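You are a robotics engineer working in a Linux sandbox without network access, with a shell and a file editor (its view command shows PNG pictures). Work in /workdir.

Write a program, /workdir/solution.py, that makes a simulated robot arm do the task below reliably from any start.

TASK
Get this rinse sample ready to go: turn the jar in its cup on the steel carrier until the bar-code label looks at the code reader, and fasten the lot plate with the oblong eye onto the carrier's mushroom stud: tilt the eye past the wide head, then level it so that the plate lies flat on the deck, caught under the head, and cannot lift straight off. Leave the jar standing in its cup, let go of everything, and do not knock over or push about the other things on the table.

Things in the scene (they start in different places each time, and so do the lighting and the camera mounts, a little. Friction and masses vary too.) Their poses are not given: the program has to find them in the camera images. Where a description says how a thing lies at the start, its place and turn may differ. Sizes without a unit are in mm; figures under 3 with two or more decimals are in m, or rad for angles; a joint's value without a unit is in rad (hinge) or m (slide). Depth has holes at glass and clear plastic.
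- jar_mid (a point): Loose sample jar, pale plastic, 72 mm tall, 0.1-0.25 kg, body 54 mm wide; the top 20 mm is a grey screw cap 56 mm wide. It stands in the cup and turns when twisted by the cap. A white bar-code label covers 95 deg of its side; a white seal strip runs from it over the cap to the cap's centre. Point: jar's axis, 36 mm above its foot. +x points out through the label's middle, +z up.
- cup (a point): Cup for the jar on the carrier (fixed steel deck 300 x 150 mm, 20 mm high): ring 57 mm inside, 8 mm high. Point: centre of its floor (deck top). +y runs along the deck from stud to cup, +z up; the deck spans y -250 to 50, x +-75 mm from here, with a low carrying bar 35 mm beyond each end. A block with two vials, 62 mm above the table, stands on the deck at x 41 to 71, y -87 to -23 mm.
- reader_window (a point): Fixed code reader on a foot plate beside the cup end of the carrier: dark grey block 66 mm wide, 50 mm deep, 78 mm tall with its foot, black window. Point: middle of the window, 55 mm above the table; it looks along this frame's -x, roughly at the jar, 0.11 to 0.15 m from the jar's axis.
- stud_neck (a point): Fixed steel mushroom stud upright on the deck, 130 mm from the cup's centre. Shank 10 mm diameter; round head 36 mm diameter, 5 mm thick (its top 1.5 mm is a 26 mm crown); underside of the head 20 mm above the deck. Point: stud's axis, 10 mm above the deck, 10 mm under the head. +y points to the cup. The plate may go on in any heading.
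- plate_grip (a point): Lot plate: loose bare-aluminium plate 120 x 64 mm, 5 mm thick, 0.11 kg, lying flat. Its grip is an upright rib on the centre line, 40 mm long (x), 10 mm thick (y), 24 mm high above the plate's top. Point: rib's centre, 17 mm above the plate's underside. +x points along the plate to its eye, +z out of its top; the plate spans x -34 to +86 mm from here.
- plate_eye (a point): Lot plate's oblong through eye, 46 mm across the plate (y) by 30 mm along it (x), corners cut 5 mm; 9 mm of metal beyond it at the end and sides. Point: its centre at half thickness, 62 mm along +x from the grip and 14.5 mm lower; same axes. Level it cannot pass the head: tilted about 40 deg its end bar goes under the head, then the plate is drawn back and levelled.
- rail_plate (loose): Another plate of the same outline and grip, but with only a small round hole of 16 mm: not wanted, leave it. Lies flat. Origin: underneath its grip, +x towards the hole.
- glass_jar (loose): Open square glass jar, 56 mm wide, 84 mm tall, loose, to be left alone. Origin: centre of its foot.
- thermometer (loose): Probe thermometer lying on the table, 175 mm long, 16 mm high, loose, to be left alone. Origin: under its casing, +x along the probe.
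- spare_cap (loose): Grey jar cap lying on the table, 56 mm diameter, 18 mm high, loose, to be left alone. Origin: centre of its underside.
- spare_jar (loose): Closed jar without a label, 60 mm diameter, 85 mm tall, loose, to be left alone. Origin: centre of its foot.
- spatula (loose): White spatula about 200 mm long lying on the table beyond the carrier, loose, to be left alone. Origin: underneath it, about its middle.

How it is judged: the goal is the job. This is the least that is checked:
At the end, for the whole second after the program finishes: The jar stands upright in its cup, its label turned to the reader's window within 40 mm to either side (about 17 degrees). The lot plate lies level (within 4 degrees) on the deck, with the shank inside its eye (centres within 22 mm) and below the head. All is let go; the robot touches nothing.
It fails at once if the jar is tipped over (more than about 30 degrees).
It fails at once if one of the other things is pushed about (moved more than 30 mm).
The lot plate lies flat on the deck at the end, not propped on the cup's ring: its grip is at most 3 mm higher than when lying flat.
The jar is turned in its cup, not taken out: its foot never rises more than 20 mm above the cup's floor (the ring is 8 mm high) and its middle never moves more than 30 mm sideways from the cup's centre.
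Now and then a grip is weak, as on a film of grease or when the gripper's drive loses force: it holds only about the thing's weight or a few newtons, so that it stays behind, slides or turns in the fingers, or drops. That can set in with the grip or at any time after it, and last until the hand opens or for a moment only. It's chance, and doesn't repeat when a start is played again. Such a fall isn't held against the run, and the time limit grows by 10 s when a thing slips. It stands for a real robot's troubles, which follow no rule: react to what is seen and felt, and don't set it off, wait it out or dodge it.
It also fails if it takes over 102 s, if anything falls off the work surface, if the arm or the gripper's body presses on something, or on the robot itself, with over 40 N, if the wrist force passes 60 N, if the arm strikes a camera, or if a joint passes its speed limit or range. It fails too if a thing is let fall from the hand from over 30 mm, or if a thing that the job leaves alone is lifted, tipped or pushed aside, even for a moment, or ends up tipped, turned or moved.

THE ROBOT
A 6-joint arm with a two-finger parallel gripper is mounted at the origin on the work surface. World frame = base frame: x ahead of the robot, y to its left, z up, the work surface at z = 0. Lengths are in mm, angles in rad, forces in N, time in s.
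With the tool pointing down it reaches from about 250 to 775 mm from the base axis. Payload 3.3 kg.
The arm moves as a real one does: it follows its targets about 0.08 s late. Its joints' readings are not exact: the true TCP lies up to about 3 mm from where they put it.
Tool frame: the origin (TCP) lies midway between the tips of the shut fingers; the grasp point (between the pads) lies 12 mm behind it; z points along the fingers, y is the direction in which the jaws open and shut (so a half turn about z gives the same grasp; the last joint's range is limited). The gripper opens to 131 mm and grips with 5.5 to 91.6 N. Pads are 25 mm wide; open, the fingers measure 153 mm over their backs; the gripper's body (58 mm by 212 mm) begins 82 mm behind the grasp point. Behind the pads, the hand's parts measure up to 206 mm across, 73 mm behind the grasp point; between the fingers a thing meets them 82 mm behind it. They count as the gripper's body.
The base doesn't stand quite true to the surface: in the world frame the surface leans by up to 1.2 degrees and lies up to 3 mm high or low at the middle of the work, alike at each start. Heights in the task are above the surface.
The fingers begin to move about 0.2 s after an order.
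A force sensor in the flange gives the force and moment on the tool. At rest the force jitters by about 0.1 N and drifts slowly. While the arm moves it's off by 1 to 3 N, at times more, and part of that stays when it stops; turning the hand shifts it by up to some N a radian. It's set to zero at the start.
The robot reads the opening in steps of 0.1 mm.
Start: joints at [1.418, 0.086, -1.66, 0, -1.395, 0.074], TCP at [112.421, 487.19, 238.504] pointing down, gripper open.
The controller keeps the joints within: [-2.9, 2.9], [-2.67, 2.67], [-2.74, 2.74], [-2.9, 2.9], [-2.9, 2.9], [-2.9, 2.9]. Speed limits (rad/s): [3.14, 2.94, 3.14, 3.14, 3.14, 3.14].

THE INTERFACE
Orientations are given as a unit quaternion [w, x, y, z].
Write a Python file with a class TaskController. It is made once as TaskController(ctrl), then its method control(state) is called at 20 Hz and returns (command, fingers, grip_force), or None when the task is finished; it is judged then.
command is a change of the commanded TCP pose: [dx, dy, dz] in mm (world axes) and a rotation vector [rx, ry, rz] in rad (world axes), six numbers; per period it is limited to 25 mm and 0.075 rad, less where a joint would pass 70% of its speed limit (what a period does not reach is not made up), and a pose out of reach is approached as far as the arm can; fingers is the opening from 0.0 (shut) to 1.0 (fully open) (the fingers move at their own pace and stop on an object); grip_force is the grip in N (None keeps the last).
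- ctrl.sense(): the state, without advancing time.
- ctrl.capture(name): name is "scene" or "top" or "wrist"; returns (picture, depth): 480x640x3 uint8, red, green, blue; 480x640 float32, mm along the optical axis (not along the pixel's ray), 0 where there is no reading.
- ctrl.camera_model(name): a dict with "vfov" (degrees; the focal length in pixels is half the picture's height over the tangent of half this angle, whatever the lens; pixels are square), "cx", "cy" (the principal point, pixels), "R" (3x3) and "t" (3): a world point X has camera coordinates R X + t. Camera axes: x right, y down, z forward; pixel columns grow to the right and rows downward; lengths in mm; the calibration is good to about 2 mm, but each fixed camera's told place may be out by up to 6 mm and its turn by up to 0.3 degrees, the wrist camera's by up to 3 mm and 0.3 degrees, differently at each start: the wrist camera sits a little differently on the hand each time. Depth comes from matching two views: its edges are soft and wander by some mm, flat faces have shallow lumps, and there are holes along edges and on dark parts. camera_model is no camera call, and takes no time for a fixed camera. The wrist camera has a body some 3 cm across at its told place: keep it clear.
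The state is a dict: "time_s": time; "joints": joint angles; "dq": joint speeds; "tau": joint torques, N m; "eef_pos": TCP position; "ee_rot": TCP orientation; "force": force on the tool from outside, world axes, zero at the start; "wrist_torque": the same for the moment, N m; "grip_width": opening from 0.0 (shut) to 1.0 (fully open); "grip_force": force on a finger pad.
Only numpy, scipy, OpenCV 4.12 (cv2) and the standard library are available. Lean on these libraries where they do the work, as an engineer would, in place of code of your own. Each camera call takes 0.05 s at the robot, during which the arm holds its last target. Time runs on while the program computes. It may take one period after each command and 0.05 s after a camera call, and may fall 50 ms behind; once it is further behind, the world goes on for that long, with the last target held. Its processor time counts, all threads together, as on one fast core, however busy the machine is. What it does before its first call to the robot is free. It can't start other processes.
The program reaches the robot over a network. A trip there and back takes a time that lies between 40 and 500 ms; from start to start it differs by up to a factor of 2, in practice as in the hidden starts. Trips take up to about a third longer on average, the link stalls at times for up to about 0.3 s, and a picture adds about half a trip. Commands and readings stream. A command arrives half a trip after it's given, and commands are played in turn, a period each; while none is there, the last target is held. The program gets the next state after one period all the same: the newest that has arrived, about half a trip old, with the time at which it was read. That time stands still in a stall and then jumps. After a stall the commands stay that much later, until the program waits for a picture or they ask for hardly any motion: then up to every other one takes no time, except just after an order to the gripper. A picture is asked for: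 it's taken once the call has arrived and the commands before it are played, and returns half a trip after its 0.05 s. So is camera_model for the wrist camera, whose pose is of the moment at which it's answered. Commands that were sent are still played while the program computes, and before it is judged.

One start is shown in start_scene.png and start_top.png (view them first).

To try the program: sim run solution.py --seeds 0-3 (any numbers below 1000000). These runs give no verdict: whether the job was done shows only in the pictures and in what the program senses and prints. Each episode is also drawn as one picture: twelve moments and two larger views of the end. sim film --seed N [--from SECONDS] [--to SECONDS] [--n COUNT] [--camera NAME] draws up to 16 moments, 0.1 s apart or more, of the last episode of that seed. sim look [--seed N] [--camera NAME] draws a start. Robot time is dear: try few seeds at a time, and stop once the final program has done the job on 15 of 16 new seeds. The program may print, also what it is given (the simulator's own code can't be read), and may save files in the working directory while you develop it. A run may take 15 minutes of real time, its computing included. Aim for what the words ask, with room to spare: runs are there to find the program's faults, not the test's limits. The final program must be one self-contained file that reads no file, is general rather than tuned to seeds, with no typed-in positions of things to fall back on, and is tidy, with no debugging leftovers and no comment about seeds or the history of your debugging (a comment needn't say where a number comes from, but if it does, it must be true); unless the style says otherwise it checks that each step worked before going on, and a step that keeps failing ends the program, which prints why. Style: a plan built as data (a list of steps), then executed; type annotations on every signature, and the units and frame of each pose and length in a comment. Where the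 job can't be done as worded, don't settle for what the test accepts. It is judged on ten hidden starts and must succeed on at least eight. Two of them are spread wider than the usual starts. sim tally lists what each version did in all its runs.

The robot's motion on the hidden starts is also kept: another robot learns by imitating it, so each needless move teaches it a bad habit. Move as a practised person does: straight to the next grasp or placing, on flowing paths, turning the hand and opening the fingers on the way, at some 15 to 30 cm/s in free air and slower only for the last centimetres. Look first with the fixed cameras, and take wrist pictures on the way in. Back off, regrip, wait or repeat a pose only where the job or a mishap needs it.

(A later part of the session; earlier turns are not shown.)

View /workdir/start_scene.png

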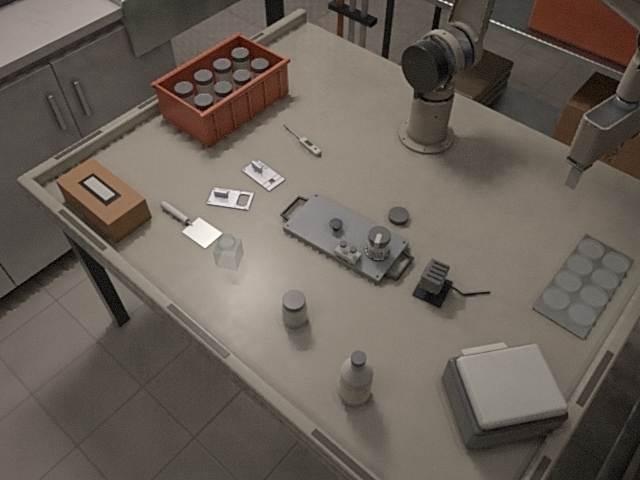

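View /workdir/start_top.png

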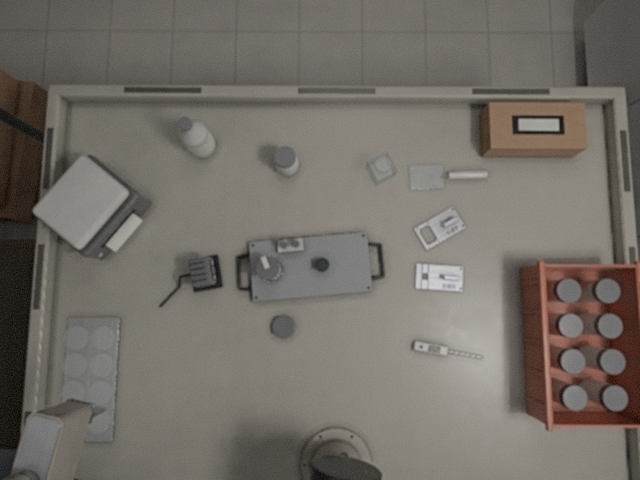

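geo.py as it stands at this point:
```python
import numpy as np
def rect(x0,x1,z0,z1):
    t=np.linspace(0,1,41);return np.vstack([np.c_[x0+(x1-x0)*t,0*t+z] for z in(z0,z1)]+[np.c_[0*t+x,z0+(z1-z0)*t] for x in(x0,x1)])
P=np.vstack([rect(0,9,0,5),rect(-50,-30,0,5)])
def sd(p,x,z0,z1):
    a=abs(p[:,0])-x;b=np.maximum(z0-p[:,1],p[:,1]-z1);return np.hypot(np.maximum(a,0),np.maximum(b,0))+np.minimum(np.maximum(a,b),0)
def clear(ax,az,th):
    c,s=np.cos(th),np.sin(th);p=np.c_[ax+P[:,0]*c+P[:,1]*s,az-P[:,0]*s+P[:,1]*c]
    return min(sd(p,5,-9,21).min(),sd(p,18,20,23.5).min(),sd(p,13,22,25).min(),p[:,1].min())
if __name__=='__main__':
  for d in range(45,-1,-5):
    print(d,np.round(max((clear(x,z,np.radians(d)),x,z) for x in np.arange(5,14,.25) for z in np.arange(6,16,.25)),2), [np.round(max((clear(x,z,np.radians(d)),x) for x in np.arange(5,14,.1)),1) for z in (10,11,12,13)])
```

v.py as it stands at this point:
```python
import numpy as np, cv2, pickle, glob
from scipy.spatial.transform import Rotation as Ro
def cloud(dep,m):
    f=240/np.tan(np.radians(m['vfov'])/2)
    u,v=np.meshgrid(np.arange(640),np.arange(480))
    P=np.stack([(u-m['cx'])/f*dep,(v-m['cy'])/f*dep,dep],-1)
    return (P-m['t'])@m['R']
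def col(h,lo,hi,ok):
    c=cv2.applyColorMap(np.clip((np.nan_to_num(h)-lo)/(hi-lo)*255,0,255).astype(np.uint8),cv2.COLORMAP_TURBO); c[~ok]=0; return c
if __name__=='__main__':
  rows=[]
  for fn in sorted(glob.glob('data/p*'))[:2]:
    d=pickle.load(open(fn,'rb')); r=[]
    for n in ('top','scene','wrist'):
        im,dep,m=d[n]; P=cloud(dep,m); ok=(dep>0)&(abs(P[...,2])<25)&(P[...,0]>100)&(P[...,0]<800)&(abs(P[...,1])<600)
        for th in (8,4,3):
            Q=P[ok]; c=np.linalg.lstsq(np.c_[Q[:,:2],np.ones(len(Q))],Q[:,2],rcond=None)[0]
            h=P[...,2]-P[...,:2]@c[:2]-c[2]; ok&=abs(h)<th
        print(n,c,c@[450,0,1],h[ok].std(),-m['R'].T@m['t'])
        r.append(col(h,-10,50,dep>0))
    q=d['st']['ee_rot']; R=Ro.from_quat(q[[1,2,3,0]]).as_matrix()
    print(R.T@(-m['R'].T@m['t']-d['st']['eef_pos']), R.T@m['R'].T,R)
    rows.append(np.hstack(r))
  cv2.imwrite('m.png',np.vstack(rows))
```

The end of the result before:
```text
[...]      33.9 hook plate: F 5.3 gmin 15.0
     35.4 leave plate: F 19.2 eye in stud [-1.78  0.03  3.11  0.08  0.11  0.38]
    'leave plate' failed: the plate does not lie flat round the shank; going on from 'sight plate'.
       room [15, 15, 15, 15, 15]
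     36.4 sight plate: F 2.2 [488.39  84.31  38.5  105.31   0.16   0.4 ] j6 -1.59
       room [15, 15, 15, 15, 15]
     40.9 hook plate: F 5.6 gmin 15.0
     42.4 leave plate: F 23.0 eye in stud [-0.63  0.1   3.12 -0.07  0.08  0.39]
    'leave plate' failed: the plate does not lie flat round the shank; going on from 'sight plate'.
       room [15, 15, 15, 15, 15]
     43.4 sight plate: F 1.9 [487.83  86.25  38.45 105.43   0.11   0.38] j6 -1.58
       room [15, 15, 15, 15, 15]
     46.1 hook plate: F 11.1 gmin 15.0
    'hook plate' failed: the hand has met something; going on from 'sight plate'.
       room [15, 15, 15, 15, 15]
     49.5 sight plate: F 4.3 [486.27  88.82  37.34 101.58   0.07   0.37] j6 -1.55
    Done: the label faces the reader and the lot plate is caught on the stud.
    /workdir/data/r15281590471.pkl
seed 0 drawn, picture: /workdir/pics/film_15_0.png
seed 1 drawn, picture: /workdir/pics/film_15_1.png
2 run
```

```bash
cd /workdir; cat > t4.py <<'E'
import sys,pickle
exec(open('full.py').read())
from geo import clear
from v import col
DBG=lambda *a:0
np.set_printoptions(precision=1,suppress=True,linewidth=200);K=np.array([1,1,1,57.3,57.3,57.3])
L,V,top,J=pickle.load(open(sys.argv[1],'rb'))
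t0,t1=float(sys.argv[2]),float(sys.argv[3])
for n,st,t,h,lip,tl in L[::2]:
    if t0<=st['time_s']<=t1:
        print(n[:7],round(st['time_s'],2),st['force'],round(st['grip_width']*131,1),round(st['grip_force']),*((lip*K,(tl*K)[[0,2,4]],round(clear(lip[0],lip[2],lip[4]),1)) if lip is not None else (h*K,t*K)))
O=[]
for n,im,dep,lens,cam,hand in V:
    v=View(im,dep,lens,cam); O.append(cv2.putText(im[:345,80:560,::-1].copy(),n,(5,20),0,.6,(0,0,255),2))
    try:
        s=find_stud(v,J['stud']);p=v.around(s[:3,3],65);print(n,s[:3,3],'deck',np.median(p[abs(p[:,2]-s[2,3])<2.5,2]).round(1))
    except StepFailed as e: pass
O+=[O[0]*0]*(-len(O)%4)
cv2.imwrite('m.png',np.vstack([np.hstack(O[i:i+4]) for i in range(0,len(O),4)]))
E
python3 t4.py data/r15259118404.pkl 13.7 17.8;python3 t4.py data/r15259118404.pkl 4.3 7.5 | head -30; python3 t4.py data/r15281590471.pkl 30.5 35
```

View /workdir/m.png

```text
hook pl 13.75 [ 0.1 -0.5 -2.7] 9.9 15 [-34.7  -2.5  44.8  -0.4  21.8  -0.2] [-33.8  42.1  22.3] 19.8
hook pl 13.84 [-0.1 -0.7 -2.8] 9.9 15 [-35.   -1.8  43.9  -0.4  21.9  -0.1] [-26.3  41.7  24.6] 19.1
hook pl 13.94 [-0.5 -0.4 -2.7] 9.9 15 [-35.1  -1.4  43.2  -0.3  21.9   0. ] [-12.3  40.9  28.9] 18.5
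hook pl 14.03 [-0.3 -1.1 -2.4] 9.9 15 [-34.7  -0.9  42.9  -0.4  22.1   0. ] [ 2.7 40.1 33.5] 18.0
hook pl 14.14 [-1.  -2.3 -3.7] 9.9 15 [-31.2   1.8  41.4  -0.5  23.9   0.2] [16.2 38.7 37.6] 15.1
hook pl 14.24 [-0.8 -2.2 -3.5] 9.9 15 [-20.1   2.6  41.   -0.4  27.7   0.3] [23.2 34.6 39.7] 11.8
hook pl 14.33 [ 0.4 -1.2 -2.9] 9.9 15 [-6.2  2.1 39.9  0.  31.4  0.3] [24. 28. 40.] 10.2
hook pl 14.43 [-1.2 -1.  -4. ] 9.9 15 [ 6.3  2.6 39.1  0.1 35.2  0.3] [24. 21. 40.] 8.9
hook pl 14.54 [ 0.5  0.4 -3.8] 9.9 15 [20.6  1.9 35.2  0.4 39.   0.3] [23.6 14.6 40. ] 10.7
hook pl 14.64 [-0.4 -0.7 -5.4] 9.9 15 [24.5  2.3 28.6  0.5 40.1  0.5] [21.2 11.5 39.7] 8.2
hook pl 14.72 [-0.9 -2.2 -3.3] 9.9 15 [24.   2.2 26.   0.2 40.2  0.4] [16.9 11.2 39.2] 6.5
hook pl 14.85 [-0.4 -0.9 -4.2] 9.9 15 [25.6 -0.3 19.3 -0.  39.9 -0.2] [12.4 11.3 38.6] 7.6
hook pl 14.93 [-0.  -1.4 -5. ] 9.9 15 [24.4  0.1 14.8  0.1 39.8 -0.1] [ 8.7 11.5 37.7] 8.2
hook pl 15.04 [-1.1 -1.2 -4.8] 9.9 15 [19.2  1.  10.   0.2 39.5  0.2] [ 7.  11.6 35.7] 4.1
hook pl 15.14 [-1.4 -0.8 -4.4] 9.9 15 [13.6  1.   9.5  0.2 39.1  0.3] [ 6.7 11.8 32.9] 3.4
hook pl 15.25 [ 0.1 -1.1 -3.8] 9.9 15 [ 8.9 -0.3 11.2  0.1 38.3  0.1] [ 6.6 11.9 30. ] 3.9
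hook pl 15.35 [ 0.2 -1.2 -4.5] 9.9 15 [ 7.3 -0.3 11.6  0.1 36.7  0. ] [ 6.5 11.9 27.4] 2.3
hook pl 15.45 [ 0.4  0.  -3.2] 9.9 15 [ 6.9 -0.  11.7  0.1 34.1  0.1] [ 6.5 11.9 25. ] 1.9
hook pl 15.53 [-0.4 -1.1 -3.6] 9.9 15 [ 6.6 -0.1 12.4  0.  31.7 -0. ] [ 6.5 11.8 22.7] 1.6
hook pl 15.65 [ 0.8 -1.6 -3.5] 9.9 15 [ 6.2 -0.3 13.  -0.  28.5 -0.1] [ 6.5 11.8 20.4] 1.2
hook pl 15.75 [ 0.8 -0.9 -3.1] 9.9 15 [ 6.1 -0.3 13.2 -0.1 26.  -0.1] [ 6.5 11.7 18.1] 1.1
hook pl 15.85 [ 0.  -0.2 -2.8] 9.9 15 [ 6.  -0.3 13.  -0.  23.7 -0.1] [ 6.5 11.6 15.8] 1.0
hook pl 15.95 [ 0.2  0.1 -2.7] 9.9 15 [ 6.1 -0.3 12.9 -0.  21.4 -0.1] [ 6.6 11.5 13.5] 1.1
hook pl 16.02 [ 0.4 -1.  -2.3] 9.9 15 [ 6.1 -0.2 12.8 -0.  19.7 -0.1] [ 7.2 10.8 11. ] 1.1
hook pl 16.15 [ 0.5 -0.2 -2.9] 9.9 15 [ 6.1 -0.2 12.7 -0.  16.8 -0.1] [8.6 9.4 8.2] 1.1
hook pl 16.24 [ 0.5 -0.5 -2.1] 9.9 15 [ 6.1 -0.2 12.6  0.  14.7 -0.1] [10.1  7.9  5.3] 1.1
hook pl 16.35 [ 0.  -0.7 -1.6] 9.9 15 [ 6.4 -0.2 12.3  0.  12.1 -0.1] [11.6  6.3  2.5] 1.4
hook pl 16.4 [-0.8 -0.8 -1.4] 9.9 15 [ 6.9 -0.2 11.9  0.  10.8 -0.1] [12.9  4.7  0.6] 1.9
hook pl 16.54 [-0.2  0.3 -1.5] 9.9 15 [ 8.9 -0.1  9.9  0.   6.9 -0.1] [13.8  2.9  0. ] 2.8
hook pl 16.65 [ 0.1 -0.  -1.1] 9.9 15 [10.4 -0.1  8.3 -0.   3.9 -0.1] [14.5  1.1  0. ] 4.8
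hook pl 16.75 [-0.3  0.  -1.1] 9.9 15 [11.7 -0.7  7.8 -0.1  1.5 -0.2] [14.9  0.2  0. ] 6.4
hook pl 16.83 [ 0.2 -0.3 -0.8] 9.9 15 [12.4 -1.5  7.7 -0.2  0.3 -0.3] [15.  0.  0.] 7.2
leave p 16.93 [ 0.8 -0.7 -0.9] 9.9 15 [12.9 -1.7  5.9 -0.1 -0.  -0.4] [15.  0.  0.] 5.9
leave p 17.02 [-0.  -0.  -0.4] 9.9 15 [12.9 -1.2  3.3 -0.1 -0.  -0.2] [15.  0.  0.] 3.2
leave p 17.15 [ 0.1 -0.3  1.8] 9.9 15 [13.3 -0.5  1.1 -0.1 -0.  -0.1] [15.   0.6  0. ] 1.0
leave p 17.24 [ 0.1 -1.3  6.3] 9.9 15 [13.8 -0.4  0.9 -0.1 -0.  -0.1] [15.   5.2  0. ] 0.9
leave p 17.35 [-0.1  0.1 -0.6] 10.8 0 [14.1 -0.2  0.9 -0.  -0.  -0. ] [15.  15.6  0. ] 0.8
leave p 17.43 [ 0.3 -0.3  0. ] 22.6 0 [14.4 -0.2  0.8 -0.  -0.  -0. ] [15.  29.8  0. ] 0.7
leave p 17.54 [ 0.6 -0.6 -0.4] 34.9 0 [14.8 -0.1  0.8 -0.  -0.  -0. ] [14.9 41.8  0. ] 0.7
leave p 17.64 [ 0.4  0.7 -2.7] 35.9 0 [14.6  3.4  3.8  0.   0.   0.5] [14.9 48.3  0. ] 3.8
leave p 17.75 [-0.3  0.  -1.3] 36.0 0 [14.7  3.3 18.1  0.   0.   0.5] [14.9 50.   0. ] -1.7
carry plate [499.8 -61.4  15.5] deck 15.4
leave plate [500.5 -61.   16.5] deck 16.6
grip ja 4.32 [ 3.4 -3.7 -1.1] 81.3 0 [539.6  61.9  81.6   6.5   0.1  -0. ] [539.8  62.7  71.7   6.6   0.    0. ]
grip ja 4.42 [ 3.2 -3.7 -1. ] 80.2 0 [539.1  62.2  73.2   6.5   0.1  -0. ] [539.8  62.7  71.7   6.6   0.    0. ]
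grip ja 4.53 [ 4.  -3.6  0.2] 80.0 0 [539.5  62.6  71.3   6.5   0.   -0. ] [539.8  62.7  71.7   6.6   0.    0. ]
grip ja 4.63 [ 3.8 -3.7  0.4] 80.0 0 [539.6  62.8  71.4   6.6   0.   -0. ] [539.8  62.7  71.7   6.6   0.    0. ]
grip ja 4.72 [ 3.8 -3.8  0.2] 79.1 0 [539.6  62.8  71.3   6.6   0.   -0. ] [539.8  62.7  71.7   6.6   0.    0. ]
grip ja 4.83 [ 3.5 -4.   0.2] 60.3 0 [539.6  62.8  71.3   6.6   0.   -0. ] [539.8  62.7  71.7   6.6   0.    0. ]
turn ja 4.92 [ 3.7 -4.3  1.3] 55.4 15 [539.6  62.8  71.4   6.6   0.   -0. ] [539.8  62.7  71.7   7.7   0.    0. ]
turn ja 5.03 [ 3.7 -4.3  1.3] 55.4 15 [539.6  62.8  71.4   6.6   0.   -0. ] [539.8  62.7  71.7  11.4   0.    0. ]
turn ja 5.12 [ 3.4 -4.3  1.3] 55.4 15 [539.6  62.8  71.4   6.6   0.   -0. ] [539.8  62.7  71.7  17.7   0.    0. ]
turn ja 5.21 [ 4.1 -4.   0.9] 55.4 15 [539.6  62.8  71.4   6.8   0.   -0. ] [539.8  62.7  71.7  25.2   0.    0. ]
turn ja 5.33 [ 4.  -3.   0.1] 55.4 15 [539.6  62.8  71.4   9.4   0.   -0. ] [539.8  62.7  71.7  32.6   0.    0. ]
turn ja 5.42 [ 3.5 -2.8  0.6] 55.4 15 [539.6  62.8  71.4  14.4   0.   -0. ] [539.8  62.7  71.7  40.1   0.    0. ]
turn ja 5.53 [ 3.8 -2.6  1.3] 55.4 15 [539.6  62.8  71.4  21.9   0.   -0. ] [539.8  62.7  71.7  47.5   0.    0. ]
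turn ja 5.62 [ 2.6 -1.7  0.9] 55.4 15 [539.6  62.8  71.4  28.7   0.   -0. ] [539.8  62.7  71.7  55.    0.    0. ]
turn ja 5.73 [ 3.4 -2.1  2.3] 55.4 15 [539.6  62.8  71.4  36.8   0.   -0. ] [539.8  62.7  71.7  62.4   0.    0. ]
turn ja 5.82 [ 2.4 -1.7  1.2] 55.4 15 [539.6  62.8  71.4  43.    0.   -0. ] [539.8  62.7  71.7  69.9   0.    0. ]
turn ja 5.93 [ 2.8 -0.8  1.6] 55.4 15 [539.6  62.8  71.4  51.7   0.    0. ] [539.8  62.7  71.7  77.3   0.    0. ]
turn ja 6.03 [ 1.7 -1.1  1.3] 55.4 15 [539.6  62.8  71.4  59.1   0.    0. ] [539.8  62.7  71.7  84.8   0.    0. ]
turn ja 6.12 [ 0.8 -0.8  1.3] 55.4 15 [539.6  62.8  71.4  65.3   0.    0. ] [539.8  62.7  71.7  92.2   0.    0. ]
turn ja 6.23 [-0.4 -1.4  2. ] 55.4 15 [539.6  62.8  71.4  74.    0.    0. ] [539.8  62.7  71.7  99.7   0.    0. ]
turn ja 6.32 [-0.8 -1.6  2.9] 55.4 15 [539.7  62.8  71.4  80.2   0.    0. ] [539.8  62.7  71.7 107.1   0.    0. ]
turn ja 6.43 [-1.7 -0.9  2.6] 55.4 15 [539.7  62.8  71.4  88.9   0.    0. ] [539.8  62.7  71.7 114.5   0.    0. ]
turn ja 6.52 [-5.  -1.8  4.5] 55.4 15 [539.6  62.8  71.4  95.1   0.    0. ] [539.8  62.7  71.7 120.8   0.    0. ]
turn ja 6.63 [-7.7 -1.3  8. ] 55.4 15 [539.5  62.8  71.4 103.8   0.    0. ] [539.8  62.7  71.7 124.3   0.    0. ]
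turn ja 6.73 [-10.3  -2.6  10.7] 55.4 15 [539.5  62.8  71.4 111.2   0.    0. ] [539.8  62.7  71.7 125.3   0.    0. ]
turn ja 6.83 [-2.2 -1.5 -0.1] 55.4 15 [539.6  62.8  71.4 118.    0.    0. ] [539.8  62.7  71.7 125.3   0.    0. ]
turn ja 6.92 [-5.5 -0.7  0.4] 55.4 15 [539.6  62.8  71.3 122.5   0.    0. ] [539.8  62.7  71.7 125.3   0.    0. ]
sight p 7.39 [-3.9 -0.8  0.1] 78.3 0 [539.6  62.8  71.4 125.4   0.    0. ] [539.8  62.7  72.4 125.3   0.    0. ]
sight p 7.5 [-3.8 -1.1 -0. ] 79.8 0 [539.6  62.8  71.3 125.4   0.    0. ] [539.8  62.7  78.6 125.3   0.    0. ]
carry plate [499.8 -61.4  15.5] deck 15.4
hook pl 30.74 [ 0.7  2.6 -0.6] 9.9 15 [-33.8  -1.1  41.8   0.1  21.9   0. ] [-31.5  40.4  23.1] 16.7
hook pl 30.82 [ 1.2  2.6 -0.6] 9.9 15 [-34.   -0.8  41.5   0.2  21.9   0.1] [-20.3  40.1  26.5] 16.5
hook pl 30.94 [ 1.1  2.6 -0.9] 9.9 15 [-34.1  -0.6  41.3   0.2  21.9   0.1] [-5.3 39.7 31.1] 16.4
hook pl 31.04 [ 1.1  1.2 -0.8] 9.9 15 [-34.9  -0.5  41.2  -0.1  22.    0.1] [ 9.6 39.3 35.6] 16.7
hook pl 31.13 [ 1.5  0.7 -1. ] 9.9 15 [-33.7  -0.3  41.5  -0.5  23.3   0.1] [20.5 37.1 38.9] 16.2
hook pl 31.25 [1.1 1.9 0.3] 9.9 15 [-23.1   2.1  40.2  -0.6  27.2   0.2] [24.  31.7 40. ] 11.2
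hook pl 31.34 [-0.   2.6 -0. ] 9.9 15 [-9.5  3.3 39.1 -0.3 31.4  0.4] [24.  24.7 40. ] 9.4
hook pl 31.43 [-0.1  5.   1.8] 9.9 15 [ 4.3  2.9 38.1  0.2 35.1  0.5] [24.  17.7 40. ] 7.9
hook pl 31.51 [-0.   3.5  0.1] 9.9 15 [11.9  2.7 36.9  0.1 37.2  0.4] [22.7 12.7 39.9] 8.0
hook pl 31.59 [ 0.5  5.2 -0.4] 9.9 15 [18.7  2.4 34.7  0.2 39.3  0.4] [19.3 11.1 39.4] 9.1
hook pl 31.74 [-0.3  1.8  0.1] 9.9 15 [21.7  2.6 26.2  0.1 40.2  0.5] [14.8 11.3 38.9] 4.6
hook pl 31.84 [0.9 3.3 0.7] 9.9 15 [23.2 -0.4 21.5 -0.2 40.  -0. ] [10.4 11.4 38.3] 5.2
hook pl 31.93 [ 0.9  3.1 -1.1] 9.9 15 [23.7 -0.9 16.5 -0.1 39.9 -0.1] [ 7.6 11.5 36.9] 6.7
hook pl 32.04 [ 0.4  3.7 -0.6] 9.9 15 [21.6  0.2 11.3  0.1 39.6  0.1] [ 6.8 11.7 34.4] 5.4
hook pl 32.14 [ 0.6  3.4 -1.7] 9.9 15 [16.3  1.   9.4  0.3 39.2  0.3] [ 6.7 11.8 31.5] 3.4
hook pl 32.23 [ 0.1  3.  -0.2] 9.9 15 [11.5  0.2 10.5  0.3 38.7  0.2] [ 6.6 11.9 28.7] 4.3
hook pl 32.3 [ 0.7  3.6 -0.1] 9.9 15 [ 8.9 -0.3 11.3  0.2 38.1  0.1] [ 6.5 11.9 26.2] 3.9
hook pl 32.45 [ 0.   4.1 -0.6] 9.9 15 [ 6.9 -0.  11.6  0.2 34.9  0.1] [ 6.5 11.9 23.9] 1.9
hook pl 32.54 [ 0.8  3.4 -0.3] 9.9 15 [ 6.6 -0.2 12.2  0.1 32.3  0. ] [ 6.5 11.8 21.6] 1.6
hook pl 32.64 [ 1.3  2.7 -0.9] 9.9 15 [ 6.3 -0.3 12.8  0.  29.5 -0. ] [ 6.5 11.7 19.3] 1.3
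hook pl 32.74 [0.7 2.1 0.1] 9.9 15 [ 6.1 -0.4 13.  -0.  26.9 -0.1] [ 6.5 11.7 17.1] 1.1
hook pl 32.83 [0.7 2.4 0. ] 9.9 15 [ 6.  -0.4 13.  -0.  24.8 -0.1] [ 6.5 11.6 14.8] 1.0
hook pl 32.92 [1.  2.8 0.2] 9.9 15 [ 5.9 -0.3 12.8 -0.  22.8 -0.1] [ 6.8 11.3 12.4] 0.9
hook pl 33.03 [ 0.2  2.8 -0.3] 9.9 15 [ 6.  -0.2 12.6  0.  20.4 -0. ] [ 7.8 10.2  9.7] 1.0
hook pl 33.13 [ 0.6  1.9 -0.6] 9.9 15 [ 6.1 -0.2 12.5  0.  18.1 -0. ] [9.3 8.7 6.9] 1.1
hook pl 33.23 [1.  2.  0.7] 9.9 15 [ 6.  -0.1 12.4  0.  16.  -0. ] [10.8  7.2  4. ] 1.0
hook pl 33.33 [1.1 1.6 0.7] 9.9 15 [ 5.9  0.6 11.9  0.1 13.7  0. ] [12.3  5.6  1.4] 0.9
hook pl 33.44 [ 1.1  2.3 -0.2] 9.9 15 [ 6.6  2.1 10.1  0.1 10.7  0.2] [13.4  3.9  0.2] 1.6
hook pl 33.55 [ 0.1  2.6 -1.3] 9.9 15 [8.1 3.3 8.7 0.1 7.7 0.2] [14.2  2.   0. ] 3.1
hook pl 33.64 [1.6 1.7 0.6] 9.9 15 [9.7 2.6 8.9 0.1 5.1 0. ] [14.8  0.6  0. ] 3.9
hook pl 33.74 [ 0.5  1.6 -1. ] 9.9 15 [11.2  2.   8.  -0.   2.3 -0.1] [15.  0.  0.] 5.8
leave p 33.85 [ 1.7  0.8 -0.9] 9.9 15 [12.   1.9  5.9 -0.2  0.4 -0. ] [15. -0.  0.] 5.8
leave p 33.94 [ 0.7  1.8 -1.2] 9.9 15 [12.7  1.5  3.9 -0.2  0.  -0. ] [15. -0.  0.] 3.9
leave p 34.04 [-0.5  0.4 11. ] 9.9 15 [12.7  0.5  3.  -0.1  0.  -0.1] [15. -0.  0.] 3.0
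leave p 34.14 [-1.9  0.2 17.7] 9.9 15 [12.7 -0.2  2.9 -0.1  0.  -0.1] [15.   2.2  0. ] 2.9
leave p 34.23 [-2.2  0.3 18.3] 9.9 15 [12.7 -0.4  2.9 -0.1  0.  -0.1] [15.   9.7  0. ] 2.9
leave p 34.32 [-2.   0.4 18.2] 9.9 15 [12.7 -0.4  3.  -0.1  0.  -0.1] [15.  22.5  0. ] 3.0
leave p 34.43 [ 1.2  1.  -0.3] 19.4 0 [12.7 -1.2  2.5 -0.1  0.  -0.2] [15.  36.4  0. ] 2.5
leave p 34.55 [0.9 1.4 0.2] 34.2 0 [13.1 -1.   2.1 -0.1 -0.  -0.2] [15.  45.8  0. ] 2.1
leave p 34.64 [ 1.1  1.3 -0.9] 35.7 0 [13.8  1.   3.7 -0.1 -0.   0.1] [15.  49.6  0. ] 3.7
leave p 34.73 [ 0.6  0.7 -1.7] 36.0 0 [14.4  2.2 12.8 -0.  -0.   0.4] [15. 50.  0.] 2.2
leave p 34.84 [ 0.4  0.2 -0.2] 36.0 0 [14.8  0.3 30.6 -0.  -0.   0.1] [15. 50.  0.] 5.9
turn jar [472.5 149.4  20.5] deck 20.7
turn jar [472.3 149.2  20. ] deck 20.3
carry plate [472.8 147.7  19.3] deck 19.4
remedy [473.3 148.1  20.8] deck 21.0
sight plate [473.2 148.2  20.7] deck 20.8
carry plate [471.5 147.2  18.5] deck 18.7
remedy [473.3 148.   20.8] deck 20.9
sight plate [474.7 148.7  21.3] deck 21.4
carry plate [471.1 146.9  18.2] deck 18.4
leave plate [473.1 148.7  21.2] deck 21.3
sight plate [473.6 147.6  21.2] deck 21.3
leave plate [473.2 148.7  21.2] deck 21.3
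sight plate [473.4 148.4  21.2] deck 21.3
remedy [472.6 149.1  20.9] deck 20.8
sight plate [473.6 148.7  20.1] deck 20.2
```

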